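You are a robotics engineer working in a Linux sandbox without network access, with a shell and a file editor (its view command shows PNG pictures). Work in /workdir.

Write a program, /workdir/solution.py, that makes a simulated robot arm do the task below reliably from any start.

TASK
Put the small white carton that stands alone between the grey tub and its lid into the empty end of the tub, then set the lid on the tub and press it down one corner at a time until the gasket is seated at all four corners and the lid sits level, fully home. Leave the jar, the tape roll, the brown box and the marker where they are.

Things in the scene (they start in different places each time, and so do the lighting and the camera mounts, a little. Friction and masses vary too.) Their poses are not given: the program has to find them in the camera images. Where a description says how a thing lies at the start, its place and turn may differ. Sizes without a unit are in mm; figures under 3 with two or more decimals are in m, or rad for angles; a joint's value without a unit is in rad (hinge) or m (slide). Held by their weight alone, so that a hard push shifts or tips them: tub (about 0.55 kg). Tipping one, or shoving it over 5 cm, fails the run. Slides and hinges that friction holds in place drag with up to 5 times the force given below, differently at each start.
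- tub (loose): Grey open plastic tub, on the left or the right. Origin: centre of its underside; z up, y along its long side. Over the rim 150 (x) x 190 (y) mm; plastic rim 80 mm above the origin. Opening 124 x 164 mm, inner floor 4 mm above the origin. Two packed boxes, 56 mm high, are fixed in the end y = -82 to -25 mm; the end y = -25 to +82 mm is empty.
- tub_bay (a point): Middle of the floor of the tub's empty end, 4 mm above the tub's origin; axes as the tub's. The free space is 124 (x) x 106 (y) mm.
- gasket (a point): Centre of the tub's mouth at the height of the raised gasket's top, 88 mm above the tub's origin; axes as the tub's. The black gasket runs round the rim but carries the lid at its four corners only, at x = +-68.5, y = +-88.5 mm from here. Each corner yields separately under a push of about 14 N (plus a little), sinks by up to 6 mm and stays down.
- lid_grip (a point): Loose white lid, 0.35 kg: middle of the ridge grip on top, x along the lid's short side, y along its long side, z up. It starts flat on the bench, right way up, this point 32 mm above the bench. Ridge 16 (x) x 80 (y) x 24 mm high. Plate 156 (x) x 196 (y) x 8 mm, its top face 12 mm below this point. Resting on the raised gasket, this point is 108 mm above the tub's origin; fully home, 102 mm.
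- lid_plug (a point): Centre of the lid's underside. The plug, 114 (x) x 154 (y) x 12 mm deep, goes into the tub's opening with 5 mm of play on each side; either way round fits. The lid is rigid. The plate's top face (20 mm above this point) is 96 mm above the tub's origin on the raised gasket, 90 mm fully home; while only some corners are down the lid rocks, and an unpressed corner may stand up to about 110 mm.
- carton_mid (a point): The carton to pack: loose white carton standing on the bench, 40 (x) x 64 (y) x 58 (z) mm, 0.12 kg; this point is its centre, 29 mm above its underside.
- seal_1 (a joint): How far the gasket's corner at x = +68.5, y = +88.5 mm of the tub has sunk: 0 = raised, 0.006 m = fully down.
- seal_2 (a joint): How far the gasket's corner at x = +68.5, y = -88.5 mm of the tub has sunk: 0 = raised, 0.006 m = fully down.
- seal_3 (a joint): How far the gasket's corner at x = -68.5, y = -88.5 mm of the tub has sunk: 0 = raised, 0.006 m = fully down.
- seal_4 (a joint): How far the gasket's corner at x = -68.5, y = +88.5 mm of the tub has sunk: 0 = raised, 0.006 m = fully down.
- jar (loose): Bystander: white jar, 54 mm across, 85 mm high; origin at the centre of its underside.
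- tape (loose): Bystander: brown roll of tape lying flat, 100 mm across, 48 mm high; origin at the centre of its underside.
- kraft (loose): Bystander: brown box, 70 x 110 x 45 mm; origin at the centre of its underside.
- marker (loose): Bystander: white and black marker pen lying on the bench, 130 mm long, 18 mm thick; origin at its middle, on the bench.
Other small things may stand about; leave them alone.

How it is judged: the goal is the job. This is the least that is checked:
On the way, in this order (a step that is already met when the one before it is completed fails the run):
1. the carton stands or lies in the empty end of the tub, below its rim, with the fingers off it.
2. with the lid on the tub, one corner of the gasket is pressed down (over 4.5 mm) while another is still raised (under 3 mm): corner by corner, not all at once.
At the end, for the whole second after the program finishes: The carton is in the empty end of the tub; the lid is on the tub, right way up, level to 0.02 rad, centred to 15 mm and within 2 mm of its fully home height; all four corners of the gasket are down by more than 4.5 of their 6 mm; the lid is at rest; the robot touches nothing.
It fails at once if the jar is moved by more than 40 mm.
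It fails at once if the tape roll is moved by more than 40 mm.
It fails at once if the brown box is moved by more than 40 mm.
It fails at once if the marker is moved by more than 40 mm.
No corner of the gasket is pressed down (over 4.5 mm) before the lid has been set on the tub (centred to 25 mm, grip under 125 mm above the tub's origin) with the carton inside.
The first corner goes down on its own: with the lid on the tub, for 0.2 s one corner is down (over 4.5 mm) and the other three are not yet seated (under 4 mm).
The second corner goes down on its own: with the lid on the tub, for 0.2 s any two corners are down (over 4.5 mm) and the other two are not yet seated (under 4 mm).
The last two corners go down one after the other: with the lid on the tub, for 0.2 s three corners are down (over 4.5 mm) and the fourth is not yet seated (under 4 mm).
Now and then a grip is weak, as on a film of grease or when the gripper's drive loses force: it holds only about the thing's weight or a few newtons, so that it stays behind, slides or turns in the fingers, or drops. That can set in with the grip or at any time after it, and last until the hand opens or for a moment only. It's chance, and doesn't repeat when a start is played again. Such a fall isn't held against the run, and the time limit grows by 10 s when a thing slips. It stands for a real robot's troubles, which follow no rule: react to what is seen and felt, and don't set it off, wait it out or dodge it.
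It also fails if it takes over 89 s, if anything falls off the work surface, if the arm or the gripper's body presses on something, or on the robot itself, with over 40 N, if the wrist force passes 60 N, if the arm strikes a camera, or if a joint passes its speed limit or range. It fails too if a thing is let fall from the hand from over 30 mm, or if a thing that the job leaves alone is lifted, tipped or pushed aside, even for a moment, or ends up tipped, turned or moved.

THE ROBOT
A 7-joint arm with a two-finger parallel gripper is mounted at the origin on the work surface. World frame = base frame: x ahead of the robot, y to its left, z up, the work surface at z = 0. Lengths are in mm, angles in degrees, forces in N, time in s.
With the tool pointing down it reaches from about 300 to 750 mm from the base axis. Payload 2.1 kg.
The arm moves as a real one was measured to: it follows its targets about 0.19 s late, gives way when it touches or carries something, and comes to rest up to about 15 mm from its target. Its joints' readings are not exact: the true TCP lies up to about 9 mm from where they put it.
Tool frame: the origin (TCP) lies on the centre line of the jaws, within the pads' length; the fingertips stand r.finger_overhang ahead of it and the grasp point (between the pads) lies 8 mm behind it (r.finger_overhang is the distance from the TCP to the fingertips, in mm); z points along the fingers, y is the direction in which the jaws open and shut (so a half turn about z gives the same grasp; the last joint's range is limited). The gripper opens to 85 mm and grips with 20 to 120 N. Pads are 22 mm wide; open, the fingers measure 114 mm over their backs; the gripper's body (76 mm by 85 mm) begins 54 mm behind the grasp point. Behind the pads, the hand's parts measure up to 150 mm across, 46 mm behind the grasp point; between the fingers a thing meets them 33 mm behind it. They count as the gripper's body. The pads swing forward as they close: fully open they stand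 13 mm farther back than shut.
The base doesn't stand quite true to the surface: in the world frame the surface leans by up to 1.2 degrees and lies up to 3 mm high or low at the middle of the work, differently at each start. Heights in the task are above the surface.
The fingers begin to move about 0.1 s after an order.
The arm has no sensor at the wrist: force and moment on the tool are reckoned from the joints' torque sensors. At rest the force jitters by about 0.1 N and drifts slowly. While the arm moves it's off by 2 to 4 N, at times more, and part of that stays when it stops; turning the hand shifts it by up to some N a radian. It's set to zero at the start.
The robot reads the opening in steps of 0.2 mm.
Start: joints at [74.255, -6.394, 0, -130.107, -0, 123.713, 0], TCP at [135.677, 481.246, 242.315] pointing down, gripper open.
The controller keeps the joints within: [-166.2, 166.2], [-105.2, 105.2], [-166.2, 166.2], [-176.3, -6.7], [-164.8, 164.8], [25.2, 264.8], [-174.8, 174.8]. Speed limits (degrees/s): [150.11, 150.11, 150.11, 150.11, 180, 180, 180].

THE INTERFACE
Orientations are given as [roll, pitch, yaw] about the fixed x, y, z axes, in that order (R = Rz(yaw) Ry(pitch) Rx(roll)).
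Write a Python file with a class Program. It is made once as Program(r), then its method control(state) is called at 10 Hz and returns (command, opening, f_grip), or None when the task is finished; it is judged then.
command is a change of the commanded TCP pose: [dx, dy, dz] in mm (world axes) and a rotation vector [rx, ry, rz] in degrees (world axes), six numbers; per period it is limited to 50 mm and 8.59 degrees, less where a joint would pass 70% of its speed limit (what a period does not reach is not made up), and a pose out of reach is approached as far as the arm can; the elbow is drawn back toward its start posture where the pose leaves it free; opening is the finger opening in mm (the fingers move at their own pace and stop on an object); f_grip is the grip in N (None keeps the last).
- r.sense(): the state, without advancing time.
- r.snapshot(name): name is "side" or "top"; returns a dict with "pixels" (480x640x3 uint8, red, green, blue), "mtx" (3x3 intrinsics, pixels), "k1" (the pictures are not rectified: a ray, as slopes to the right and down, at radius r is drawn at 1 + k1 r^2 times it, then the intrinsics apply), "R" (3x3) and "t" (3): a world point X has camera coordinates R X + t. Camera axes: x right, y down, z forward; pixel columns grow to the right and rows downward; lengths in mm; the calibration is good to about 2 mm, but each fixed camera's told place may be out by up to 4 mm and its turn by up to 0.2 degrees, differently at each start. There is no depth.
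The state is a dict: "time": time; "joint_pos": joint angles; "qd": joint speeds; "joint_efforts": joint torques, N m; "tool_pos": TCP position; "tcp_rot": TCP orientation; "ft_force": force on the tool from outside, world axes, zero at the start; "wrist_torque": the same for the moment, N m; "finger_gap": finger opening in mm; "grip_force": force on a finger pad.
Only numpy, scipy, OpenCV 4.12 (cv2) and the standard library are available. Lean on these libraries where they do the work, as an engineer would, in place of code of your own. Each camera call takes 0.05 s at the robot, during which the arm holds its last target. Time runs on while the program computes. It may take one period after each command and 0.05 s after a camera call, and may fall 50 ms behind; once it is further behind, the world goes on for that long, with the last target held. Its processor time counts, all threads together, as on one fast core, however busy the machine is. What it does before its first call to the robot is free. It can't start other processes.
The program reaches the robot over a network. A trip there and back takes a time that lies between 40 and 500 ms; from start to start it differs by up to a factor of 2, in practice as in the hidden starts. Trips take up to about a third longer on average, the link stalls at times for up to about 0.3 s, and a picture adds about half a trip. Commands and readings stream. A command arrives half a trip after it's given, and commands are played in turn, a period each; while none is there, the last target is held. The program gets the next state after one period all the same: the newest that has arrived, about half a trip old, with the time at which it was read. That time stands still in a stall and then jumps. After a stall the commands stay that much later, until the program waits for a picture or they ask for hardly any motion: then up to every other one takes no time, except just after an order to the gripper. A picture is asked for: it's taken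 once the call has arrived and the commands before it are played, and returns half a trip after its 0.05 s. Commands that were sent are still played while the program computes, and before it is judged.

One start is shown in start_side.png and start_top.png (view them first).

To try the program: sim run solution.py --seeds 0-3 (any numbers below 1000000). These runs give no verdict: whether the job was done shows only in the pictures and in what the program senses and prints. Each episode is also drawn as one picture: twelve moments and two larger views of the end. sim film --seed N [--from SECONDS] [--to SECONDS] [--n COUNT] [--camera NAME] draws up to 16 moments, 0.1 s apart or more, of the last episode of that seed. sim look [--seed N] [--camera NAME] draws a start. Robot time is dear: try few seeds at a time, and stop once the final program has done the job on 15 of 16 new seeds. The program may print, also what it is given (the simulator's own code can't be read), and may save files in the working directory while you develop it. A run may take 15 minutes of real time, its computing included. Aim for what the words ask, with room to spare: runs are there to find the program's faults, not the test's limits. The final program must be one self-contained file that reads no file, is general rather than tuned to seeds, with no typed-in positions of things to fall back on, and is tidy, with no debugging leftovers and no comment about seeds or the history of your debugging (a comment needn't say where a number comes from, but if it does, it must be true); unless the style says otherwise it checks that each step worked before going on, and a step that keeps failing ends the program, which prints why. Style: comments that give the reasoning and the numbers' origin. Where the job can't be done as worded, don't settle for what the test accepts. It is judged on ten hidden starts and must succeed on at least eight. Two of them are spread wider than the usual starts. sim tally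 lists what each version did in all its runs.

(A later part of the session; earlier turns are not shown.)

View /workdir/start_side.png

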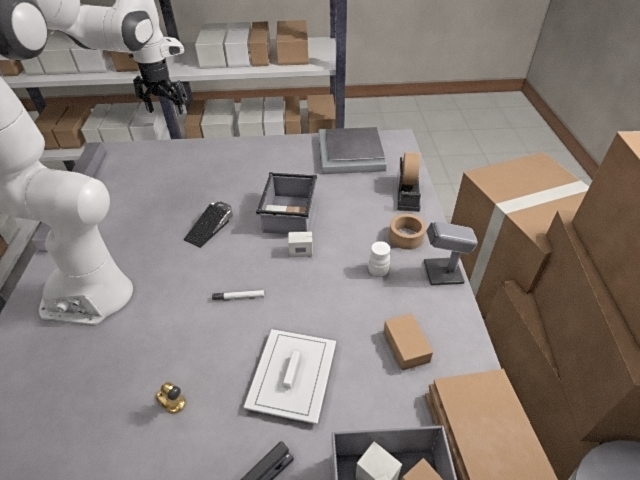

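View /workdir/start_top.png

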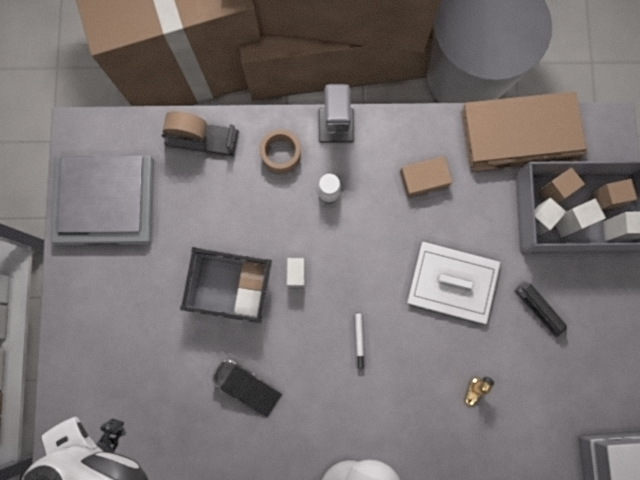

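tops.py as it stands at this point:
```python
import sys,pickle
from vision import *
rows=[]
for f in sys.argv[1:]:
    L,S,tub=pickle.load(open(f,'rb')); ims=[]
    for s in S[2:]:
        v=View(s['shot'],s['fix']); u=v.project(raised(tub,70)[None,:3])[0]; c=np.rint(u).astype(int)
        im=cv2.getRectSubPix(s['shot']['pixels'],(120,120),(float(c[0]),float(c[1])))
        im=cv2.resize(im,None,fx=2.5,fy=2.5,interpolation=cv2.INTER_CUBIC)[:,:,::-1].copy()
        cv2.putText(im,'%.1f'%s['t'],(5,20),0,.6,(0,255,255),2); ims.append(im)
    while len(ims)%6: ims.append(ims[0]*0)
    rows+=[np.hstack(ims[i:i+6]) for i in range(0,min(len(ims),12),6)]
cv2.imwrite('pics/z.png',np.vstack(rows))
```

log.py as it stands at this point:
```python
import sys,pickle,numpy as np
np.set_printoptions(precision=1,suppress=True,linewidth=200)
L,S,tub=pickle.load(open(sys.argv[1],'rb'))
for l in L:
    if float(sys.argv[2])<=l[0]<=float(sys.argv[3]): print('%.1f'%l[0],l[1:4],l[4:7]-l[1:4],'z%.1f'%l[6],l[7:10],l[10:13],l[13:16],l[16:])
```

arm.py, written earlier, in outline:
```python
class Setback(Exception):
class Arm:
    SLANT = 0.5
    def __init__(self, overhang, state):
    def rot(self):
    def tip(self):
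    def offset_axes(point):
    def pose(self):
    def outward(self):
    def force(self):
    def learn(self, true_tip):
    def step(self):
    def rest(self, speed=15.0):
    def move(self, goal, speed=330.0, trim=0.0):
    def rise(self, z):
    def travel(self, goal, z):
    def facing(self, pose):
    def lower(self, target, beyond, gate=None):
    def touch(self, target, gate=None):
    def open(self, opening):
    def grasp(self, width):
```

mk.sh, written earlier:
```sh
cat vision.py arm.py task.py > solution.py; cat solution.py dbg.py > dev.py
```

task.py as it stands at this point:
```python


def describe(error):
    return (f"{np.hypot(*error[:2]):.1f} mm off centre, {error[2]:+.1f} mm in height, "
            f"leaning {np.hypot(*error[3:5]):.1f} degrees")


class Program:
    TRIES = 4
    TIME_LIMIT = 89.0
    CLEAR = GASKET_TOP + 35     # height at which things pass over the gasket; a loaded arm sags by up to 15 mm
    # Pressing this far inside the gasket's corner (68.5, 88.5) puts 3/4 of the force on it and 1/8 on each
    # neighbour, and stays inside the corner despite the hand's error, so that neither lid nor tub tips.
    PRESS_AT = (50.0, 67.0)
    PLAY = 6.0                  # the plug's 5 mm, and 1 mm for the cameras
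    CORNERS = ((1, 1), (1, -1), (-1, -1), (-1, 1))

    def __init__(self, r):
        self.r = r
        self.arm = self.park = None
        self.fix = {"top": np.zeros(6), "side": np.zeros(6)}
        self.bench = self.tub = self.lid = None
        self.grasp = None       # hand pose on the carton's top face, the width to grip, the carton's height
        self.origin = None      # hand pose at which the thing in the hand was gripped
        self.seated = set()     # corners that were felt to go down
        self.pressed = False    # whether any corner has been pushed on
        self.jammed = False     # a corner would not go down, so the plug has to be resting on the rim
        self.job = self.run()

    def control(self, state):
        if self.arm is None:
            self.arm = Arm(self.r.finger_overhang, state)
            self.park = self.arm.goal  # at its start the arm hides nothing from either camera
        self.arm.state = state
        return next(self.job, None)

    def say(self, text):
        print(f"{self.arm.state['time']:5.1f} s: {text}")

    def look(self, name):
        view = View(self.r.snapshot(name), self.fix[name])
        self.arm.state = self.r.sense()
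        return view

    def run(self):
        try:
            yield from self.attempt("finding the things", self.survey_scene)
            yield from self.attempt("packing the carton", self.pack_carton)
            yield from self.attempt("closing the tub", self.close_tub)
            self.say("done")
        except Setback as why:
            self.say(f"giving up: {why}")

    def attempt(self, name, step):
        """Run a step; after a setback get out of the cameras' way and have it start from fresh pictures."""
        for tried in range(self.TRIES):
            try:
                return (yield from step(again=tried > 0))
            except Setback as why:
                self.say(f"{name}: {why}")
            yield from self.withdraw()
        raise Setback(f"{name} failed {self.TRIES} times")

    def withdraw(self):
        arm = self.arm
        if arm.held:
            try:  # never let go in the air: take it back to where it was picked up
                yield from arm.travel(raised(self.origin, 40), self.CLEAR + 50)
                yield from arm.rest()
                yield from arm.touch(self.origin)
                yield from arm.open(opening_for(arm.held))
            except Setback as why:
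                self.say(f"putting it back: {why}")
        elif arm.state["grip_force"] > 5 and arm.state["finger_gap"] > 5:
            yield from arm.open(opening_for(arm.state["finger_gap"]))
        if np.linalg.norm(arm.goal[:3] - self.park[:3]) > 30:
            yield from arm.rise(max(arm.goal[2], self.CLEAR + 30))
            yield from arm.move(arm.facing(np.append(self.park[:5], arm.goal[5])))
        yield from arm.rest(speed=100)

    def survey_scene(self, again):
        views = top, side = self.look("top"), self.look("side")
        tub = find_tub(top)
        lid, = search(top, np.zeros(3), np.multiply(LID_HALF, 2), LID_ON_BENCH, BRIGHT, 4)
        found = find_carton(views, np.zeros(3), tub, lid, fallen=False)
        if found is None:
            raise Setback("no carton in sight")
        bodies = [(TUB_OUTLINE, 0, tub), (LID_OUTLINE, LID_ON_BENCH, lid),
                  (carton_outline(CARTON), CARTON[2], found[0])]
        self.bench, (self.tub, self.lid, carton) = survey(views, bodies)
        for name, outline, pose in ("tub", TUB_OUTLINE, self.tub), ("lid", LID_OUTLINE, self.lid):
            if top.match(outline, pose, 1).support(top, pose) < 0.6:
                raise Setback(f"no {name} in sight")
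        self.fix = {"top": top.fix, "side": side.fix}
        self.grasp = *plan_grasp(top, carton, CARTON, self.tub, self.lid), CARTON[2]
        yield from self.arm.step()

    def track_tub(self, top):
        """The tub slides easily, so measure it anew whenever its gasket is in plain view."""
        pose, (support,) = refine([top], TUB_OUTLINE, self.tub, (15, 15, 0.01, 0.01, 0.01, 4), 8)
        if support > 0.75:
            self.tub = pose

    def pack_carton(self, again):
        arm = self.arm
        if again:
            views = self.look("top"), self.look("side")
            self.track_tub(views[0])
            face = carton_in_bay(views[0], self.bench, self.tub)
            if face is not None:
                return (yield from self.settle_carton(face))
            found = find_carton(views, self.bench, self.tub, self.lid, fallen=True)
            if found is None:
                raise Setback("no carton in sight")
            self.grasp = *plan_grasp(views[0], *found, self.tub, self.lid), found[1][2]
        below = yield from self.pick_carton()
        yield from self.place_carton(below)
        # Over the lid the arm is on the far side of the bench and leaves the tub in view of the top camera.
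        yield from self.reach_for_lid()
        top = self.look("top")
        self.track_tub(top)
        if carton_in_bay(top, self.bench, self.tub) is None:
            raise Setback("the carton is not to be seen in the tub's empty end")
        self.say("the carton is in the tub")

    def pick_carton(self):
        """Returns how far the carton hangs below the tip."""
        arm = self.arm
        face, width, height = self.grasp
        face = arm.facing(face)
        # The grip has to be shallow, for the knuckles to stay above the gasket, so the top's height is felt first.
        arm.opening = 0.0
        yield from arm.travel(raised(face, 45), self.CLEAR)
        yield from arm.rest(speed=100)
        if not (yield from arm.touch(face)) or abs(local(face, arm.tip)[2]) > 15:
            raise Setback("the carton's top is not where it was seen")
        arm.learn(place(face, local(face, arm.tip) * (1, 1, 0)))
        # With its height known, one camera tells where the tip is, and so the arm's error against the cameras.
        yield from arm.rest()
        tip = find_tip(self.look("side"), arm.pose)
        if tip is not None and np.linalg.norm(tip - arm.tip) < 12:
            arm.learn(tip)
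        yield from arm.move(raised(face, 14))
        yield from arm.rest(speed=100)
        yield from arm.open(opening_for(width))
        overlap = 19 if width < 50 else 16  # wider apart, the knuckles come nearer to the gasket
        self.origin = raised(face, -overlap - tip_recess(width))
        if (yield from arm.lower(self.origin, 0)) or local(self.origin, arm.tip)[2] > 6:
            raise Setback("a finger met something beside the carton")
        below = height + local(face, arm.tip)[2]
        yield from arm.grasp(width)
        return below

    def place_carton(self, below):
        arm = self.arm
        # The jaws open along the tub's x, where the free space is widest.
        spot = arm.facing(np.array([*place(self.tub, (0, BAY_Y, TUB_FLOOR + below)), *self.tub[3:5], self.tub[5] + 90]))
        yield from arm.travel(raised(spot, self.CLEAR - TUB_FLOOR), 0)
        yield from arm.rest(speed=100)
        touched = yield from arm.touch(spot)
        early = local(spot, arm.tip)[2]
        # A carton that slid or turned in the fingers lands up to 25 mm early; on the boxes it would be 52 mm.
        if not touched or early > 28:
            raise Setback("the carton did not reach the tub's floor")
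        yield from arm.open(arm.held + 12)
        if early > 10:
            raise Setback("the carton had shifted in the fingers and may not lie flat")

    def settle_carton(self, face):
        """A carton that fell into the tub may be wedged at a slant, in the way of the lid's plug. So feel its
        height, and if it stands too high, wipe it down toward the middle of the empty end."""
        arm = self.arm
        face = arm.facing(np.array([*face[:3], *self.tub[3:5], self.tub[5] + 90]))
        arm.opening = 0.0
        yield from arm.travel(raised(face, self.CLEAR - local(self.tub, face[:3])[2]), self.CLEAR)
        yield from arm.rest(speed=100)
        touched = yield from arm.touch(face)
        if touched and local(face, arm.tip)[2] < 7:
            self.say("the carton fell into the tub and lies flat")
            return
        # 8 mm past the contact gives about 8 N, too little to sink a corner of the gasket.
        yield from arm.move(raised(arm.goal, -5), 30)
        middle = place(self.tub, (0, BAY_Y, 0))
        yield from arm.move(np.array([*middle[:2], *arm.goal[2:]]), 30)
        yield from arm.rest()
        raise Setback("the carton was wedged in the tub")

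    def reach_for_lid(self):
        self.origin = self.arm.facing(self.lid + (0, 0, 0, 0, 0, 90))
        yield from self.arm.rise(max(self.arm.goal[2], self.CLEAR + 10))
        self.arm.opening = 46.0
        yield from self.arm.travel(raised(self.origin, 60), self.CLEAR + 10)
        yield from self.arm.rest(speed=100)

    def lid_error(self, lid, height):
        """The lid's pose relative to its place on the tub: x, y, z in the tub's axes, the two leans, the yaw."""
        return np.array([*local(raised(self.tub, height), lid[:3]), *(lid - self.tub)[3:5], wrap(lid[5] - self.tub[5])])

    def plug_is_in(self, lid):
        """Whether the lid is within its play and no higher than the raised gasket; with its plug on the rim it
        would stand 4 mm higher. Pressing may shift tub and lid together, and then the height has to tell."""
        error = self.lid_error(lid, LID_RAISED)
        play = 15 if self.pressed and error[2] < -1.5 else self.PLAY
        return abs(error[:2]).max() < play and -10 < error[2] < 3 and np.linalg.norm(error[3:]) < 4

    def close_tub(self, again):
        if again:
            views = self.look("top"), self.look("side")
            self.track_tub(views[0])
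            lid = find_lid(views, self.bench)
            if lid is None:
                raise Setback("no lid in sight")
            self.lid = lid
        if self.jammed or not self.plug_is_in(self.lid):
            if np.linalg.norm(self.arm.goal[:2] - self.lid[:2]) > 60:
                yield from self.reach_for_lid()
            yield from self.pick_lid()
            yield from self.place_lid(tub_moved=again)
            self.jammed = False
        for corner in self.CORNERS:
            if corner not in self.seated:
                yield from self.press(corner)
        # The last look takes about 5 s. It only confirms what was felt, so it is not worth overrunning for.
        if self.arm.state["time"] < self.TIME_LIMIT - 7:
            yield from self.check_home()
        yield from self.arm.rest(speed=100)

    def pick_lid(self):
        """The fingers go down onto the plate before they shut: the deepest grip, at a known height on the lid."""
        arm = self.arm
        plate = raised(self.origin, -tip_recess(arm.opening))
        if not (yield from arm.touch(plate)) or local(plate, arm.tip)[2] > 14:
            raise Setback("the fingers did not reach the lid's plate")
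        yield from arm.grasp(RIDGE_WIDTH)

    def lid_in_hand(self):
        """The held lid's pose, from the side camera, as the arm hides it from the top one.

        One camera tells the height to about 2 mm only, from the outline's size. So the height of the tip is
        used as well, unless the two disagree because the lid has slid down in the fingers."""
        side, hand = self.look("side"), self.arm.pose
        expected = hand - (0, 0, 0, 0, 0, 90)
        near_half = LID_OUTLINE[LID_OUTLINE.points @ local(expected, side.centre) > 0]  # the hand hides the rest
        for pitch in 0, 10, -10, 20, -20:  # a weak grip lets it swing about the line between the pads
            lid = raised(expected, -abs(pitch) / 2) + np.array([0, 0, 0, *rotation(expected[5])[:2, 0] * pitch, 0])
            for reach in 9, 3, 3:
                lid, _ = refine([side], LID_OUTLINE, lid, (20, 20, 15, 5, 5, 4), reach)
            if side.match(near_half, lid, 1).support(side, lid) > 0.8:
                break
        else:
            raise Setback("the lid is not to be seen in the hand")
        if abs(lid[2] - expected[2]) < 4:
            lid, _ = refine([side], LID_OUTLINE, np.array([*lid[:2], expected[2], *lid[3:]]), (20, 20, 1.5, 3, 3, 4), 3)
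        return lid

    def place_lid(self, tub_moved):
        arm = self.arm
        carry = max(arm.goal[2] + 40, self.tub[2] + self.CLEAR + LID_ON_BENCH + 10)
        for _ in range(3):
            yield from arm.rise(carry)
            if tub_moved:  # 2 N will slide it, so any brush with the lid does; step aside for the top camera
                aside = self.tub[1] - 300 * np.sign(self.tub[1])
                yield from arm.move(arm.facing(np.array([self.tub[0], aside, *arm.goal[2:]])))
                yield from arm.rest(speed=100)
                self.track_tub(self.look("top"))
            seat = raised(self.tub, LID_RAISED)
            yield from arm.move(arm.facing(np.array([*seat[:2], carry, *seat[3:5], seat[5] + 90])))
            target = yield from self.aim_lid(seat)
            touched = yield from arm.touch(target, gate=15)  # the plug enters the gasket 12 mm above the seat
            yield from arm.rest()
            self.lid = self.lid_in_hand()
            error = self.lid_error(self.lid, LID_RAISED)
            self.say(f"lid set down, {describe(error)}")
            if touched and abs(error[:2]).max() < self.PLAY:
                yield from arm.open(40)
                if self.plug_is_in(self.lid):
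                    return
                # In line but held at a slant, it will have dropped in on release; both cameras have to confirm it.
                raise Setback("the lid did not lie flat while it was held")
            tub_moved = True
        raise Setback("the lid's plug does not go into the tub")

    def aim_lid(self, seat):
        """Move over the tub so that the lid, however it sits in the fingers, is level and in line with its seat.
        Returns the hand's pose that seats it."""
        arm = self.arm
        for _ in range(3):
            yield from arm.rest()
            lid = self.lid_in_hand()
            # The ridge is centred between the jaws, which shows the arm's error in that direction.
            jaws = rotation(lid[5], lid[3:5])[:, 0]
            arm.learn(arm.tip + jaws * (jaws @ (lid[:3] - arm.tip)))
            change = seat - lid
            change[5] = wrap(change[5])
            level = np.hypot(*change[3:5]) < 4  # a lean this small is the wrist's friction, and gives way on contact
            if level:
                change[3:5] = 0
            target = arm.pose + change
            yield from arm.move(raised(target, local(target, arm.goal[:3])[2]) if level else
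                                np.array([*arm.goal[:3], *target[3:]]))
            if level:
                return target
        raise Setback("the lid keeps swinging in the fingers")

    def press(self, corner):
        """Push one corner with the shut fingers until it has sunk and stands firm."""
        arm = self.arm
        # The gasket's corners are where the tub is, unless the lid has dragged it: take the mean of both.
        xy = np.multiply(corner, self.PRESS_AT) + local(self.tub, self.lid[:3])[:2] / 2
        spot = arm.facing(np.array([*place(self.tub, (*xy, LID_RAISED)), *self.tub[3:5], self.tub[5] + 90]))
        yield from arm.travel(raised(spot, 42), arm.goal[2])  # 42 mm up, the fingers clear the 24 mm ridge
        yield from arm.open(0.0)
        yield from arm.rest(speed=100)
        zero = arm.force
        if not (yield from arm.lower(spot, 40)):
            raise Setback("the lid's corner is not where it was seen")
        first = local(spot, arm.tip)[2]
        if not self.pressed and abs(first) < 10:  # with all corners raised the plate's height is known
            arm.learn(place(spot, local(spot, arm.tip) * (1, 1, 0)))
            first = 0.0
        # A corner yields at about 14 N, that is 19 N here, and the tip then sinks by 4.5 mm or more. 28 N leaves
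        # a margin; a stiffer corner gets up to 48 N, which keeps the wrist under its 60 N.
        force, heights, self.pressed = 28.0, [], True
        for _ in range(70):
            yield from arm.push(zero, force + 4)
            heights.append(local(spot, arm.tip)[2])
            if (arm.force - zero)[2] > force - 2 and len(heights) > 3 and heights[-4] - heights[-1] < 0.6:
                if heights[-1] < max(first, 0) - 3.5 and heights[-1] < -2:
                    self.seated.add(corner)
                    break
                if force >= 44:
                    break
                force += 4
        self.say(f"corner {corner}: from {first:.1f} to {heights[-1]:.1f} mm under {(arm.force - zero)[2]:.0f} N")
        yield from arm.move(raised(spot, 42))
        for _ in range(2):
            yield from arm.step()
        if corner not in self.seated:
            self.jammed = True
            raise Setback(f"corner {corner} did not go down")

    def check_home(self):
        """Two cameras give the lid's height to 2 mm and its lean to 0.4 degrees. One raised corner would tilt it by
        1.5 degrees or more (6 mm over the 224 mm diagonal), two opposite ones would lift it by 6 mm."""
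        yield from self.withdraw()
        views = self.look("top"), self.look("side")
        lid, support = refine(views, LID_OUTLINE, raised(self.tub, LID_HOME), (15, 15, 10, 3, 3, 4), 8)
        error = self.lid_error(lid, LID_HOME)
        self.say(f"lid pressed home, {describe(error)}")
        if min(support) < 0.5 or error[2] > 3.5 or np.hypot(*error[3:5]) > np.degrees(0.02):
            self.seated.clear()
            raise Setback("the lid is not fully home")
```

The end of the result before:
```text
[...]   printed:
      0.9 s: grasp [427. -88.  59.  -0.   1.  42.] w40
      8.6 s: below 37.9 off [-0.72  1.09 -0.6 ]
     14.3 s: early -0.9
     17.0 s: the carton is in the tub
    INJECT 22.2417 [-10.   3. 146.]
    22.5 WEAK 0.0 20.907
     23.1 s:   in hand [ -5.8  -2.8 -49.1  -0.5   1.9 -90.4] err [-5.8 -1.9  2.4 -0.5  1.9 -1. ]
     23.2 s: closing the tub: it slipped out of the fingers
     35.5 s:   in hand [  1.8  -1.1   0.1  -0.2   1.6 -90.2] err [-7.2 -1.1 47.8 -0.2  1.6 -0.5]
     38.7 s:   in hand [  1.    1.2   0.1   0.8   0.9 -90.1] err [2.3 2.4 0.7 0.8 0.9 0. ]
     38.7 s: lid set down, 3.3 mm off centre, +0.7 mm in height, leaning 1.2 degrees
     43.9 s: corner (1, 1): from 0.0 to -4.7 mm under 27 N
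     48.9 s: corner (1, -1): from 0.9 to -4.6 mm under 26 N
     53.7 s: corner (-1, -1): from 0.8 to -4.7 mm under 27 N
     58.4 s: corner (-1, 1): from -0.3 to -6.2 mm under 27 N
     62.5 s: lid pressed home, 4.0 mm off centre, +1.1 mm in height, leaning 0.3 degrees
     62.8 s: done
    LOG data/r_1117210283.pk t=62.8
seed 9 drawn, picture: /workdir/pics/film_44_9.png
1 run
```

```bash
cd /workdir && python3 tops.py data/r_1060234814.pk; python3 log.py data/r_1060234814.pk 14.5 18.5
```

View /workdir/pics/z.png

```text
14.5 [431.8 310.  152.1] [-142.8   80.7   40.4] z192.5 [0. 0. 0.] [ 0.9  0.  -1.1] [-1.1  1.2  1.3] [0. 0.]
14.6 [466.1 290.5 143.3] [-137.9   74.5   38.1] z181.4 [0. 0. 0.] [ 0.9 -0.2 -1.2] [-0.8  0.7  0.3] [0. 0.]
14.7 [495.3 273.8 135.8] [-129.3   65.5   34.6] z170.4 [0. 0. 0.] [ 1.  -0.3 -1.3] [-1.1 -0.6  0.6] [0. 0.]
14.8 [517.9 260.9 130. ] [-115.3   54.6   30.7] z160.6 [0. 0. 0.] [ 1.  -0.4 -1.3] [-1.   0.8 -0.3] [0. 0.]
14.9 [532.6 252.5 126.2] [-95.1  41.3  25.6] z151.8 [0. 0. 0.] [ 0.9 -0.3 -1.2] [-1.6  0.9  1.1] [0. 0.]
15.0 [537.8 249.6 124.8] [-68.9  25.1  18.7] z143.6 [0. 0. 0.] [ 0.8  0.  -1.1] [-1.2 -1.3  0.2] [0. 0.]
15.1 [537.8 249.6 124.8] [-42.    9.5  11.1] z135.9 [0. 0. 0.] [ 0.6  0.3 -1. ] [-0.2 -0.3  0.4] [0. 0.]
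15.2 [537.8 249.6 124.8] [-21.5  -1.3   4.4] z129.2 [0. 0. 0.] [ 0.5  0.5 -0.9] [-0.1 -0.1  0.1] [0. 0.]
15.3 [537.8 249.6 124.8] [-8.9 -6.5 -0.7] z124.1 [0. 0. 0.] [ 0.4  0.6 -0.8] [-0.3 -0.6  0.8] [0. 0.]
15.4 [537.7 249.6 118.8] [-3.4 -7.2  2.5] z121.3 [1.5 0.7 0. ] [ 0.4  0.6 -0.7] [-0.2  0.8 -0.2] [0. 0.]
15.5 [537.7 249.6 112.8] [-1.9 -5.8  8.1] z120.9 [3.  1.4 0. ] [ 0.3  0.6 -0.6] [-1.7  0.   0.5] [0. 0.]
15.6 [537.6 249.6 106.8] [-1.5 -4.6 14.7] z121.5 [4.5 2.1 0. ] [ 0.3  0.5 -0.5] [-1.8  0.4  0.5] [0. 0.]
15.7 [537.5 249.6 100.8] [-1.9 -4.  20. ] z120.9 [4.5 2.1 0. ] [ 0.3  0.6 -0.5] [-1.   1.3  0.4] [0. 0.]
15.8 [537.5 249.6  94.8] [-2.8 -3.9 23. ] z117.8 [4.5 2.1 0. ] [ 0.6  0.7 -0.4] [0.1 0.2 0.1] [0. 0.]
15.9 [537.4 249.6  88.8] [-2.9 -3.6 23.8] z112.7 [ 6.1  3.9 -0. ] [ 0.8  0.8 -0.4] [-1.3  0.   0.8] [0. 0.]
16.0 [537.4 249.6  82.8] [-2.5 -3.1 23.3] z106.2 [ 6.7  4.5 -0. ] [ 0.8  0.9 -0.3] [-2.  -0.1  0.9] [0. 0.]
16.1 [537.3 249.6  76.8] [-2.2 -2.8 22.4] z99.2 [ 6.8  4.7 -0. ] [ 0.9  1.  -0.3] [-1.7 -0.1  1.5] [0. 0.]
16.2 [537.4 249.6  87.6] [-1.3 -2.   5.5] z93.1 [0. 0. 0.] [ 0.9  1.  -0.3] [-2.4 -1.3  9.8] [-0.   5.1]
16.3 [537.4 249.6  85.1] [ 0.8 -0.9  7.7] z92.9 [0. 0. 0.] [ 0.7  0.8 -0.3] [-4.1 -1.9  8.5] [0.  3.8]
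16.4 [536.4 249.6  85.1] [ 1.9 -0.9  7.6] z92.7 [0. 0. 0.] [ 0.7  0.8 -0.3] [-3.8 -1.6  9.2] [0.  4.1]
16.5 [533.9 249.4  85.1] [ 4.5 -1.   7.7] z92.8 [0. 0. 0.] [ 0.7  0.8 -0.3] [-3.8 -1.1  7.8] [0.  3.5]
16.6 [530.3 249.2  85.1] [ 8.1 -0.7  7.7] z92.8 [0. 0. 0.] [ 0.7  0.7 -0.3] [-3.3 -1.2  7.9] [0.  3.7]
16.7 [526.2 249.   85.1] [12.1 -0.5  7.6] z92.8 [0. 0. 0.] [ 0.8  0.7 -0.3] [-3.  -1.8  8.1] [0.  3.8]
16.8 [522.1 248.8  85.1] [15.9 -0.2  7.6] z92.7 [0. 0. 0.] [ 0.8  0.7 -0.3] [-2.4 -2.   8. ] [0.  3.9]
16.9 [518.6 248.7  85.1] [19.  -0.1  7.6] z92.7 [0. 0. 0.] [ 0.7  0.6 -0.3] [-1.  -1.6  7.8] [-0.   3.7]
17.0 [516.  248.5  85.1] [20.7  0.1  7.6] z92.7 [0. 0. 0.] [ 0.6  0.5 -0.3] [ 0.1 -2.   7.4] [-0.   3.8]
17.1 [515.1 248.5  85.1] [21.5  0.1  7.6] z92.7 [0. 0. 0.] [ 0.5  0.5 -0.3] [ 0.5 -1.7  7.5] [-0.   3.8]
17.2 [515.1 248.5  85.1] [16.8 -0.2  7.9] z93.0 [0. 0. 0.] [ 0.4  0.3 -0.2] [-0.3 -1.4  7.4] [-0.   3.8]
17.3 [515.1 248.5  85.1] [14.  -0.8  8. ] z93.1 [0. 0. 0.] [ 0.5  0.3 -0.1] [-0.1 -0.7  7.1] [-0.   3.6]
17.4 [515.1 248.5  85.1] [11.8 -1.2  8. ] z93.1 [0. 0. 0.] [ 0.6  0.3 -0.1] [-0.4 -1.1  8.1] [-0.   3.8]
17.5 [515.1 248.5  85.1] [ 9.8 -1.4  7.9] z93.1 [0. 0. 0.] [ 0.6  0.3 -0. ] [-0.6 -1.7  7.4] [-0.   3.7]
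17.6 [515.1 248.5  85.1] [ 8.1 -1.7  7.9] z93.0 [0. 0. 0.] [0.7 0.3 0. ] [-1.1 -1.3  6.6] [-0.   3.7]
17.7 [515.1 248.5  92.2] [ 7.2 -1.8  0.8] z93.0 [0. 0. 0.] [0.7 0.3 0. ] [-1.3 -1.7  7. ] [-0.   3.7]
17.8 [515.1 248.5 109. ] [  6.7  -1.8 -16.1] z92.9 [0. 0. 0.] [0.8 0.3 0. ] [-0.9 -1.7  6.8] [-0.   3.7]
17.9 [515.1 248.5 129.1] [  6.6  -1.9 -36.2] z92.9 [0. 0. 0.] [0.8 0.3 0. ] [-0.8 -1.6  6.9] [-0.   3.7]
18.0 [515.1 248.5 145.9] [  6.5  -1.9 -53. ] z92.9 [0. 0. 0.] [0.8 0.3 0. ] [-0.9 -1.7  6.5] [-0.   3.6]
18.1 [515.1 248.5 153. ] [  6.7  -1.7 -59.6] z93.4 [0. 0. 0.] [0.8 0.2 0. ] [-1.  -1.3  3.2] [-0.   2.1]
18.2 [509.5 251.9 154.1] [ 12.9  -4.4 -58.7] z95.4 [0. 0. 0.] [0.6 0.1 0. ] [-1.1  0.2 -0.4] [-0.   0.1]
18.3 [493.7 261.5 157.3] [ 28.6 -12.  -55.3] z101.9 [0. 0. 0.] [ 0.4 -0.1  0.2] [-1.4 -1.1 -1.5] [0. 0.]
18.4 [469.5 276.1 162.1] [ 51.6 -25.1 -46.6] z115.5 [0. 0. 0.] [ 0.4 -0.2  0.3] [-1.3 -0.2 -1.6] [0. 0.]
```

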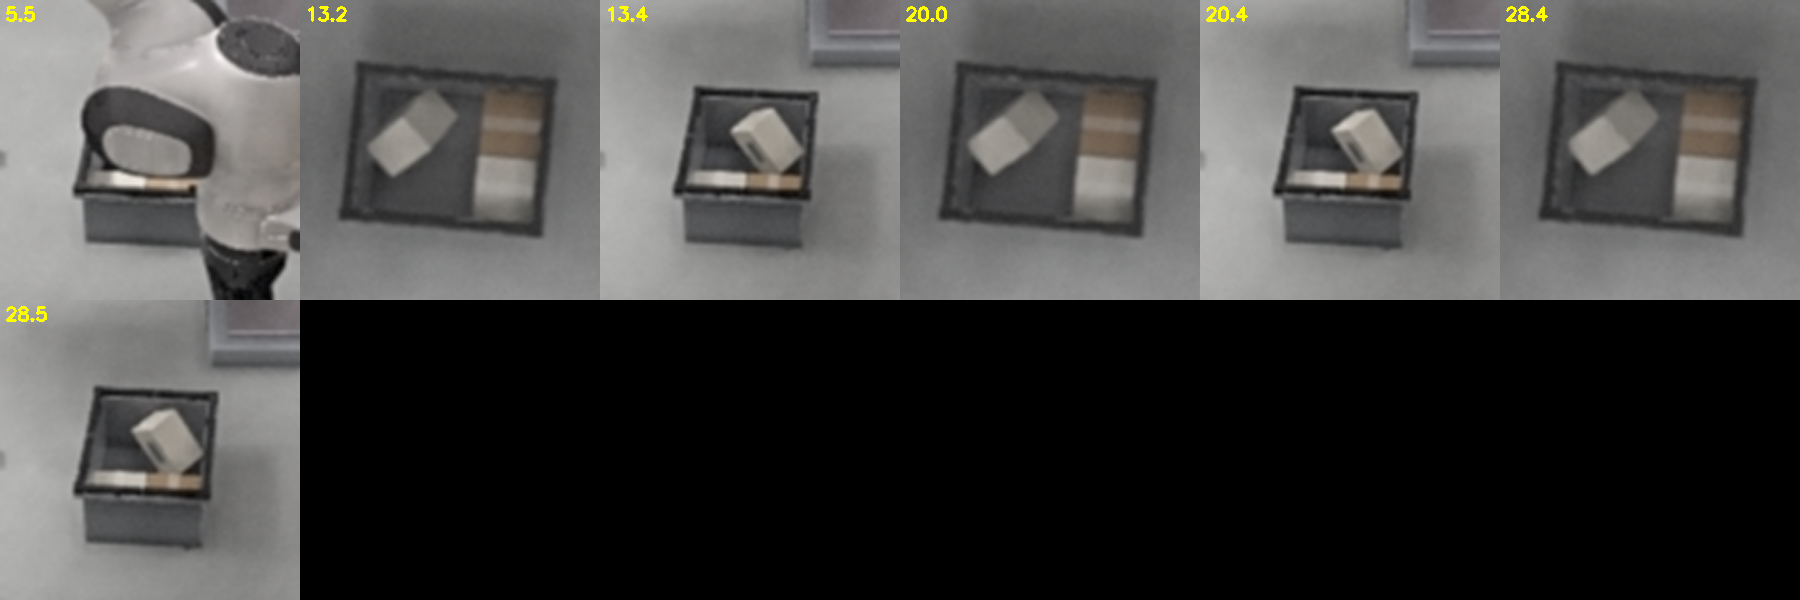

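```bash
cd /workdir && python3 - <<'E'
def sub(f,a,b):
    s=open(f).read(); assert s.count(a)==1,(f,a,s.count(a)); open(f,'w').write(s.replace(a,b))
v='vision.py'; t='task.py'; a='arm.py'
sub(t,'''        touched = yield from arm.touch(face)
        if touched and local(face, arm.tip)[2] < 7:
            self.say("the carton fell into the tub and lies flat")
            return
        # 8 mm past the contact gives about 8 N, too little to sink a corner of the gasket.
        yield from arm.move(raised(arm.goal, -5), 30)
        middle = place(self.tub, (0, BAY_Y, 0))
''','''        zero = arm.force
        touched = yield from arm.touch(face)
        if touched and local(face, arm.tip)[2] < 7:
            self.say("the carton lies flat in the tub")
            return
        for _ in range(15):  # the force goes into the tub's floor and walls, not into the gasket
            if local(face, arm.tip)[2] > 7:
                yield from arm.push(zero, 25)
        middle = place(self.tub, (0, BAY_Y, 0))
''')
sub(t,'''and if it stands too high, wipe it down toward the middle of the empty end."""''','''and if it stands too high, push it down and wipe it toward the middle of the empty end."""''')
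sub(t,'''            lid = self.lid_in_hand()
            # The ridge''','''            lid = self.lid_in_hand()
            if lid[2] < arm.tip[2] - 25:  # farther down than its ridge is high
                arm.held = None
                raise Setback("it slipped out of the fingers")
            # The ridge''')
E
sh mk.sh; for i in 1 2 3 4; do w=$(grep "^WHAT=" i$i.py); (cat dev.py; echo "$w"; cat inj.py) > j$i.py; done
(sim run j1.py --seeds 6 > o1 2>&1 & sim run j3.py --seeds 8 > o3 2>&1 & wait); cat o1 o3
```

```text
seed 6: ran (53.22 s, 0.57 s of it while the program computed)
  peaks (forces smoothed over 0.04 s; joint_speed as a share of its limit): {'wrist_N': 28.89, 'joint_speed': 0.32}
  printed:
      0.9 s: grasp [603. -72.  59.   0.   1.  25.] w40
      8.6 s: below 37.6 off [-2.52  0.86 -0.09]
    INJECT 10.725 [  62. -148.  151.]
    10.9 WEAK 0.0 40.986
     11.4 s: packing the carton: it slipped out of the fingers
     16.8 s: the carton lies flat in the tub
     26.1 s:   in hand [ -0.4  -2.2  -0.1  -0.5   0.9 -90.1] err [-6.4 -3.4 48.2 -0.5  0.9 -0.6]
     29.2 s:   in hand [  0.4  -1.5  -0.2  -0.6   0.6 -90.1] err [ 4.   1.2  1.6 -0.6  0.6  0.1]
     29.2 s: lid set down, 4.2 mm off centre, +1.6 mm in height, leaning 0.8 degrees
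     34.3 s: corner (1, 1): from 0.0 to -5.1 mm under 27 N
     39.1 s: corner (1, -1): from -0.2 to -6.1 mm under 26 N
     43.8 s: corner (-1, -1): from -0.6 to -5.7 mm under 28 N
     48.6 s: corner (-1, 1): from -0.4 to -6.2 mm under 27 N
     51.5 s: lid pressed home, 2.8 mm off centre, +0.5 mm in height, leaning 0.4 degrees
     51.9 s: done
    LOG data/r_1264758697.pk t=51.9
seed 6 drawn, picture: /workdir/pics/film_47_6.png
1 run
seed 8: ran (63.38 s, 0.67 s of it while the program computed)
  peaks (forces smoothed over 0.04 s; joint_speed as a share of its limit): {'wrist_N': 29.68, 'joint_speed': 0.3}
  printed:
      0.8 s: grasp [526.  39.  57.  -0.   0.  34.] w40
      8.8 s: below 37.9 off [-1.41  0.59 -0.45]
     14.7 s: early -1.5
     18.4 s: the carton is in the tub
    INJECT 23.5917 [  10. -233.  143.]
    23.9 WEAK 0.0 20.907
     24.3 s: closing the tub: it slipped out of the fingers
     35.0 s:   in hand [ -0.5  -1.8  -0.    0.5   1.4 -90.2] err [-6.9 -0.7 47.7  0.5  1.4 -0.1]
     38.3 s:   in hand [  0.4   0.2  -0.    0.6   1.2 -90.3] err [ 3.   3.   2.5  0.6  1.2 -0.2]
     38.3 s: lid set down, 4.2 mm off centre, +2.5 mm in height, leaning 1.3 degrees
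     43.5 s: corner (1, 1): from 0.0 to -5.1 mm under 27 N
     48.5 s: corner (1, -1): from -0.5 to -6.6 mm under 27 N
     53.4 s: corner (-1, -1): from -3.2 to -6.7 mm under 27 N
     58.4 s: corner (-1, 1): from -1.0 to -6.9 mm under 27 N
     61.7 s: lid pressed home, 3.2 mm off centre, +0.8 mm in height, leaning 0.2 degrees
     62.0 s: done
    LOG data/r_1284000549.pk t=62.0
seed 8 drawn, picture: /workdir/pics/film_48_8.png
1 run
```

```bash
cd /workdir && python3 log.py data/r_1284000549.pk 51 53.5 | cut -c1-140; echo; python3 log.py data/r_1284000549.pk 35 38.4| cut -c1-140; echo; python3 log.py data/r_1264758697.pk 26 29.3 | cut -c1-140; ls -t data/r_*.pk | head -30; cat t6.py
```

```text
51.0 [486.3 225.4 101. ] [ 1.6 -0.5 24. ] z125.0 [3.5 2.6 0. ] [1.3 0.2 0.5] [ 1.5 -0.5 -0. ] [0. 0.]
51.1 [486.3 225.4  98.5] [ 2.1 -0.2 19.8] z118.3 [3.1 2.5 0. ] [1.3 0.2 0.5] [1.6 0.2 1.2] [0. 0.]
51.2 [486.3 225.4  96. ] [ 2.3 -0.1 15.5] z111.5 [2.7 2.4 0. ] [1.4 0.2 0.4] [ 1.8 -0.1  0.5] [0. 0.]
51.3 [486.3 225.4  93.5] [ 2.2 -0.2 12.7] z106.2 [2.5 2.4 0. ] [1.5 0.2 0.3] [1.9 0.4 0.3] [0. 0.]
51.4 [486.2 225.4  91. ] [ 2.2 -0.2 11.3] z102.2 [2.5 2.4 0. ] [1.5 0.2 0.2] [2.  0.3 0.1] [0. 0.]
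51.5 [486.2 225.3  88.5] [ 2.1 -0.2 11.2] z99.7 [2.2 2.6 0. ] [1.5 0.2 0.1] [ 1.9  0.5 -0.6] [0. 0.]
51.6 [486.2 225.3  86. ] [ 2.  -0.3 12. ] z98.0 [1.9 2.8 0. ] [1.5 0.2 0. ] [ 2.3  0.6 -1. ] [0. 0.]
51.7 [486.2 225.3  83.5] [ 1.7 -0.4 12.7] z96.2 [0.8 2.2 0. ] [1.4 0.2 0. ] [2.2 0.7 0.2] [0. 0.]
51.9 [486.2 225.3  81. ] [ 1.5 -0.5 12.9] z93.9 [-0.3  1.7  0. ] [1.4 0.2 0. ] [2.  0.5 0.9] [0. 0.]
51.9 [486.1 225.3  78.5] [ 1.3 -0.6 13.2] z91.7 [-1.5  1.2  0. ] [1.4 0.2 0. ] [2.2 0.2 1. ] [0. 0.]
52.0 [484.3 224.6  75.5] [ 3.1  0.1 15.3] z90.8 [-1.5  1.2  0. ] [1.4 0.2 0. ] [ 0.4 -0.3  6.9] [0.  3.2]
52.1 [482.5 223.8  72.5] [ 4.9  0.9 18.2] z90.7 [-1.5  1.2  0. ] [1.4 0.2 0. ] [ 0.3 -0.7  8. ] [0.  3.7]
52.2 [480.5 222.9  69.5] [ 7.   1.8 21.1] z90.6 [-1.5  1.2  0. ] [1.4 0.2 0. ] [-0.6 -1.2 10.9] [0.  5.2]
52.3 [478.3 222.   66.5] [ 9.1  2.7 24.1] z90.6 [-1.5  1.2  0. ] [1.3 0.2 0. ] [-0.8 -1.2 12.5] [0. 6.]
52.4 [476.2 221.3  63.5] [11.2  3.4 27. ] z90.5 [-1.5  1.2  0. ] [1.2 0.1 0. ] [-1.  -0.5 14. ] [0.  6.7]
52.5 [474.2 220.7  60.5] [13.1  4.  30. ] z90.4 [-1.5  1.2  0. ] [0.9 0.1 0. ] [-0.4 -0.2 16.3] [0.  7.6]
52.6 [472.2 220.   57.5] [15.   4.7 32.9] z90.4 [-1.5  1.2  0. ] [ 0.6 -0.   0. ] [-0.4 -0.2 17.3] [0.  8.2]
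52.7 [470.2 219.3  54.5] [16.9  5.4 35.9] z90.4 [-1.5  1.2  0. ] [ 0.3 -0.1  0. ] [-0.2 -0.5 18.4] [0. 9.]
52.8 [468.6 218.9  51.5] [18.4  5.8 38.6] z90.1 [-1.5  1.2  0. ] [-0.  -0.2  0. ] [ 1.1  0.6 19. ] [0.  9.2]
53.0 [467.1 218.1  48.5] [19.7  6.6 40.6] z89.1 [-1.5  1.2  0. ] [-0.4 -0.2 -0. ] [ 1.7 -0.7 19.2] [0.  9.7]
53.0 [465.6 217.2  45.6] [21.   7.4 42.2] z87.8 [-1.5  1.2  0. ] [-0.7 -0.3 -0. ] [ 1.5 -1.3 21.1] [ 0.  10.2]
53.1 [464.6 216.5  43.4] [21.9  8.1 44.1] z87.4 [-1.5  1.2  0. ] [-1.  -0.4 -0. ] [ 2.2 -1.2 23.4] [ 0.  11.8]
53.2 [463.7 215.8  41.2] [22.7  8.8 46.2] z87.4 [-1.5  1.2  0. ] [-1.3 -0.5 -0. ] [ 2.6 -0.8 23.7] [ 0.  12.1]
53.3 [463.  215.3  39.4] [23.4  9.3 48. ] z87.4 [-1.5  1.2  0. ] [-1.5 -0.5 -0. ] [ 2.6 -0.8 25. ] [ 0.  12.9]
53.4 [464.7 216.1  46.5] [21.6  8.5 40.8] z87.3 [-1.   0.8  0. ] [-1.8 -0.6 -0. ] [ 2.8 -0.4 26.9] [ 0.  13.5]

35.1 [522.9 300.2 144.2] [-6.6 -2.1 -3.2] z141.0 [1.4 0.8 0. ] [ 1.  -0.6 -0.1] [ 2.   0.7 -3.7] [14.9 59.9]
35.2 [522.9 300.2 138.2] [-6.5 -2.1  2.8] z141.0 [2.9 1.7 0. ] [ 1.  -0.6 -0.1] [ 2.   0.6 -3.7] [14.9 59.9]
35.3 [522.8 300.1 132.2] [-6.2 -2.   9. ] z141.2 [4.3 2.5 0. ] [ 1.  -0.6 -0.1] [ 1.9  0.1 -3.7] [14.9 59.9]
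35.4 [522.8 300.1 130.4] [-5.9 -1.7 10.4] z140.8 [4.3 2.5 0. ] [ 1.  -0.6 -0.1] [ 1.2  0.6 -2.5] [14.9 59.9]
35.5 [522.8 300.1 128.6] [-6.2 -1.5  9.6] z138.2 [4.3 2.5 0. ] [ 1.2 -0.5 -0.1] [ 1.8 -0.1 -2.7] [14.9 59.9]
35.6 [522.8 300.1 126.8] [-6.7 -1.6  6.4] z133.3 [ 6.3  3.3 -0. ] [ 1.6 -0.4 -0.1] [ 1.8 -0.7 -3.4] [14.9 59.9]
35.7 [522.8 300.1 125. ] [-6.5 -1.5  2.6] z127.6 [ 8.3  3.7 -0. ] [ 1.9 -0.3 -0.1] [ 1.3  0.  -3.5] [14.9 59.9]
35.8 [522.8 300.1 123.2] [-6.1 -1.3 -0.1] z123.1 [ 9.4  3.7 -0.1] [ 2.1 -0.3 -0.1] [ 2.4  0.1 -2.8] [14.9 59.9]
35.9 [522.8 300.  121.4] [-5.2 -1.  -1.2] z120.2 [ 9.5  3.6 -0. ] [ 2.1 -0.2 -0.1] [ 1.9  0.7 -3.2] [14.9 59.9]
36.0 [522.8 300.  119.6] [-3.8 -0.5 -0.6] z119.0 [ 8.8  3.3 -0. ] [ 2.1 -0.2 -0.2] [ 1.5  0.4 -3. ] [14.9 59.9]
36.1 [522.7 300.  117.8] [-2.1 -0.1  0.2] z118.0 [ 7.6  3.  -0. ] [ 2.  -0.2 -0.2] [ 1.3  1.4 -3.3] [14.9 59.9]
36.2 [522.7 300.  116. ] [-0.9  0.   0.8] z116.8 [ 7.5  3.1 -0. ] [ 2.  -0.2 -0.2] [ 1.4  1.2 -3.4] [14.9 59.9]
36.3 [522.7 300.  114.2] [-0.4 -0.1  0.7] z114.9 [ 8.1  3.4 -0. ] [ 2.  -0.2 -0.3] [ 1.4  0.  -3.2] [14.9 59.9]
36.4 [522.7 300.  112.4] [-0.3 -0.   0.8] z113.2 [ 8.9  3.6 -0. ] [ 2.  -0.2 -0.3] [ 1.9 -0.2 -3.4] [14.9 59.9]
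36.5 [522.7 300.  110.6] [-0.3  0.3  0.8] z111.4 [ 9.3  3.5 -0. ] [ 2.  -0.1 -0.2] [ 1.3 -0.4 -3.7] [14.9 59.9]
36.6 [522.7 300.  108.8] [-0.2  0.6  1.1] z109.9 [ 9.2  3.1 -0. ] [ 2.  -0.1 -0.2] [ 1.  -0.2 -3.3] [14.9 59.9]
36.7 [522.7 299.9 107. ] [-0.   0.8  1.2] z108.2 [ 8.4  2.6 -0. ] [ 2.  -0.1 -0.2] [ 1.9 -0.5 -2.7] [14.9 59.9]
36.8 [522.6 299.9 105.2] [0.3 0.8 1. ] z106.2 [ 7.8  2.5 -0. ] [ 2.  -0.1 -0.2] [ 1.5 -0.6 -2.2] [14.9 59.9]
36.9 [522.6 299.9 103.4] [0.6 0.6 1. ] z104.4 [ 7.6  2.7 -0. ] [ 2.  -0.1 -0.2] [ 1.6 -0.1 -1.4] [14.9 59.9]
37.0 [522.6 299.9 101.6] [0.9 0.4 1.2] z102.8 [ 7.8  3.  -0. ] [ 2.  -0.1 -0.3] [ 1.6 -0.3 -2.2] [14.9 59.9]
37.1 [522.6 299.9  99.8] [1.2 0.3 1.3] z101.1 [ 8.   3.1 -0. ] [ 2.  -0.  -0.3] [ 1.2  0.1 -2.8] [14.9 59.9]
37.2 [522.6 299.9  98. ] [1.3 0.4 1.6] z99.6 [ 7.9  2.9 -0. ] [ 2.  -0.  -0.3] [ 1.9 -0.4 -2.9] [14.9 59.9]
37.3 [522.6 299.9  96.2] [1.3 0.8 1.6] z97.9 [ 7.5  2.4 -0. ] [ 2.  -0.  -0.2] [ 1.5 -0.9 -3. ] [14.9 59.9]
37.4 [522.6 299.9  94.4] [1.4 1.  2.8] z97.2 [ 7.   1.9 -0. ] [ 2.  -0.  -0.2] [ 0.2 -0.5 -0.9] [14.9 60.6]
37.5 [522.5 299.8  92.6] [1.5 1.1 4.6] z97.2 [ 6.6  1.8 -0. ] [ 1.9  0.  -0.2] [ 0.4 -1.2 -1.2] [14.9 60.5]
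37.6 [522.5 299.8  90.8] [1.6 1.2 6.2] z97.0 [ 5.6  1.3 -0. ] [ 1.9  0.  -0.2] [-0.1 -1.2 -0.3] [14.9 60.6]
37.7 [522.5 299.8  89. ] [1.9 1.4 7.7] z96.7 [ 4.7  0.9 -0. ] [ 1.8  0.  -0.2] [-0.4 -0.5  0.2] [14.9 60.8]
37.8 [522.6 299.8  93.4] [2.1 1.5 3. ] z96.4 [0. 0. 0.] [ 1.7 -0.  -0.2] [-1.5 -0.4  1.8] [14.9 61.1]
37.9 [522.6 299.8  93.4] [2.1 1.6 2.7] z96.1 [0. 0. 0.] [ 1.7 -0.  -0.2] [-2.6 -1.1  4.2] [14.9 61.4]
38.0 [522.6 299.8  93.4] [2.3 1.6 2.5] z95.9 [0. 0. 0.] [ 1.6 -0.  -0.2] [-2.6 -1.7  5.5] [14.9 61.5]
38.1 [522.6 299.8  93.4] [2.3 1.7 2.2] z95.6 [0. 0. 0.] [ 1.5 -0.  -0.1] [-1.1 -0.9  4.7] [14.9 61.4]

26.2 [514.5 222.3 149. ] [-6.7 -2.7 -2.7] z146.3 [1.5 0.7 0. ] [ 1.2 -0.4 -0.6] [-1.5  0.2 -3.5] [14.9 61.3]
26.3 [514.5 222.3 143. ] [-6.6 -2.6  3.3] z146.3 [3.1 1.3 0. ] [ 1.1 -0.4 -0.6] [-1.4  0.1 -3.5] [14.9 61.3]
26.4 [514.4 222.3 137. ] [-6.2 -2.2  9.4] z146.5 [4.6 2.  0. ] [ 1.1 -0.4 -0.5] [-1.3 -0.2 -2.8] [14.9 61.3]
26.5 [514.4 222.3 135.2] [-6.3 -1.7  9.9] z145.1 [4.6 2.  0. ] [ 1.2 -0.3 -0.5] [-1.3  0.4 -2.8] [14.9 61.3]
26.6 [514.4 222.3 133.4] [-6.8 -1.5  8. ] z141.4 [4.6 2.  0. ] [ 1.5 -0.2 -0.4] [-1.9 -0.1 -2.1] [14.9 61.3]
26.7 [514.3 222.3 131.6] [-6.7 -1.2  4.4] z136.1 [ 6.6  2.6 -0. ] [ 1.8 -0.1 -0.5] [-1.1  0.2 -2.8] [14.9 61.3]
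26.8 [514.3 222.3 129.8] [-6.2 -1.   0.9] z130.8 [ 8.6  2.8 -0. ] [ 2.  -0.1 -0.5] [-0.4  0.2 -2.7] [14.9 61.3]
26.9 [514.3 222.3 128. ] [-5.6 -0.8 -1.1] z127.0 [ 9.4  2.8 -0.1] [ 2.1 -0.1 -0.5] [-2.   0.8 -2.4] [14.9 61.3]
27.0 [514.3 222.3 126.2] [-4.6 -0.6 -1.4] z124.9 [ 9.3  2.7 -0. ] [ 2.1 -0.  -0.5] [-1.7  0.1 -2.3] [14.9 61.3]
27.1 [514.3 222.3 124.4] [-3.  -0.1 -0.7] z123.8 [ 8.4  2.4 -0. ] [ 2.  -0.  -0.5] [-2.1 -0.5 -2.3] [14.9 61.3]
27.2 [514.3 222.3 122.6] [-1.5  0.2  0. ] z122.7 [ 7.3  2.1 -0. ] [ 2.  -0.  -0.5] [-1.1 -0.4 -2.6] [14.9 61.3]
27.3 [514.2 222.3 120.8] [-0.6  0.1  0.3] z121.2 [ 7.2  2.3 -0. ] [ 1.9  0.  -0.5] [-1.1  0.5 -1.9] [14.9 61.3]
27.4 [514.2 222.3 119. ] [-0.4 -0.1  0.3] z119.3 [ 8.1  2.6 -0. ] [ 1.9  0.1 -0.4] [-1.4  0.1 -1.6] [14.9 61.3]
27.5 [514.2 222.3 117.3] [-0.2 -0.1  0.4] z117.7 [ 8.9  2.7 -0. ] [ 1.9  0.1 -0.4] [-1.2  0.3 -2.2] [14.9 61.3]
27.6 [514.2 222.3 115.5] [-0.1  0.1  0.6] z116.1 [ 9.1  2.7 -0. ] [ 1.9  0.2 -0.3] [-1.2  0.8 -2. ] [14.9 61.3]
27.7 [514.2 222.3 113.7] [0.2 0.2 0.8] z114.4 [ 8.7  2.4 -0. ] [ 1.9  0.2 -0.2] [-1.   0.1 -2.2] [14.9 61.3]
27.8 [514.1 222.3 111.9] [0.5 0.2 0.7] z112.6 [ 7.7  2.2 -0. ] [ 1.9  0.2 -0.1] [-1.9  0.5 -2.7] [14.9 61.3]
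27.9 [514.1 222.3 110.1] [0.9 0.  0.7] z110.7 [ 7.1  2.2 -0. ] [ 1.9  0.2 -0.1] [-2.   0.4 -2.9] [14.9 61.3]
28.0 [514.1 222.4 108.3] [ 1.2 -0.2  0.6] z108.9 [ 7.   2.5 -0. ] [ 1.8  0.3 -0.1] [-1.8  0.1 -2.8] [14.9 61.3]
28.1 [514.1 222.4 106.5] [ 1.4 -0.3  0.7] z107.2 [ 7.2  2.7 -0. ] [ 1.8  0.3 -0.1] [-1.5 -0.  -2.5] [14.9 61.3]
28.2 [514.1 222.4 104.7] [ 1.5 -0.2  0.9] z105.6 [ 7.4  2.8 -0. ] [ 1.8  0.4 -0. ] [-1.4 -0.3 -1.9] [14.9 61.3]
28.3 [514.1 222.4 102.9] [1.7 0.  1.1] z104.0 [ 7.2  2.6 -0. ] [ 1.8  0.4 -0. ] [-1.1  0.8 -2.2] [14.9 61.3]
28.4 [514.  222.4 101.1] [1.8 0.3 1.3] z102.4 [ 6.6  2.2 -0. ] [1.8 0.4 0. ] [-1.6  0.1 -0.5] [14.9 61.3]
28.5 [514.  222.4  99.3] [2.4 0.3 2.9] z102.1 [ 5.6  2.1 -0. ] [1.7 0.4 0.1] [-2.   0.2 -0.7] [14.9 61.3]
28.6 [514.  222.4  97.5] [2.7 0.3 4.5] z102.0 [ 5.   2.1 -0. ] [1.6 0.4 0.2] [-2.2 -0.2 -0.5] [14.9 61.3]
28.7 [514.  222.4  95.7] [2.9 0.3 6. ] z101.6 [ 3.9  1.9 -0. ] [1.5 0.5 0.2] [-2.7 -0.8  0.4] [14.9 61.4]
28.8 [514.  222.4  98.2] [3.  0.2 3. ] z101.2 [0. 0. 0.] [1.4 0.4 0.2] [-3.  -1.7  1.5] [14.9 61.6]
28.9 [514.  222.4  98.2] [3.4 0.2 2.5] z100.7 [0. 0. 0.] [1.2 0.4 0.2] [-3.2 -1.8  2.7] [14.9 61.7]
29.0 [514.  222.4  98.2] [3.6 0.1 2. ] z100.2 [0. 0. 0.] [1.1 0.4 0.2] [-4.  -1.4  3.6] [14.9 61.9]
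29.1 [514.  222.4  98.2] [3.5 0.3 1.6] z99.8 [0. 0. 0.] [1.  0.3 0.1] [-3.8 -1.7  4.3] [14.9 62. ]
data/r_1284000549.pk
data/r_1264758697.pk
data/r_1117210283.pk
data/r_1112735967.pk
data/r_1060234814.pk
data/r_537975154.pk
data/r_519930342.pk
data/r_506832568.pk
data/r_457480547.pk
data/r_177828916.pk
data/r_171015416.pk
data/r_167853138.pk
data/r_9874881746.pk
data/r_9843600974.pk
data/r_9836264406.pk
data/r_9700311923.pk
data/r_9700264162.pk
data/r_9699672440.pk
data/r_9531029646.pk
data/r_9503535052.pk
data/r_9190798155.pk
data/r_8196417563.pk
data/r_8191545786.pk
data/r_8188989732.pk
import sys,pickle,types
from solution import *
np.set_printoptions(precision=1,suppress=True,linewidth=200)
for f in sys.argv[1:]:
    L,S,tub=pickle.load(open(f,'rb')); print(f)
    for s in S[2:]:
        if s['name']!='side' or not 10<s['gap']<20: continue
        v=View(s['shot'],s['fix']); P=Program(None); P.look=lambda n:v
        P.arm=types.SimpleNamespace(pose=np.r_[s['tip'],tub[3:5],s['rot'][2]])
        try: l=P.lid_in_hand(); print('%.1f'%s['t'],l-P.arm.pose)
        except Setback as e: print(s['t'],e)
```

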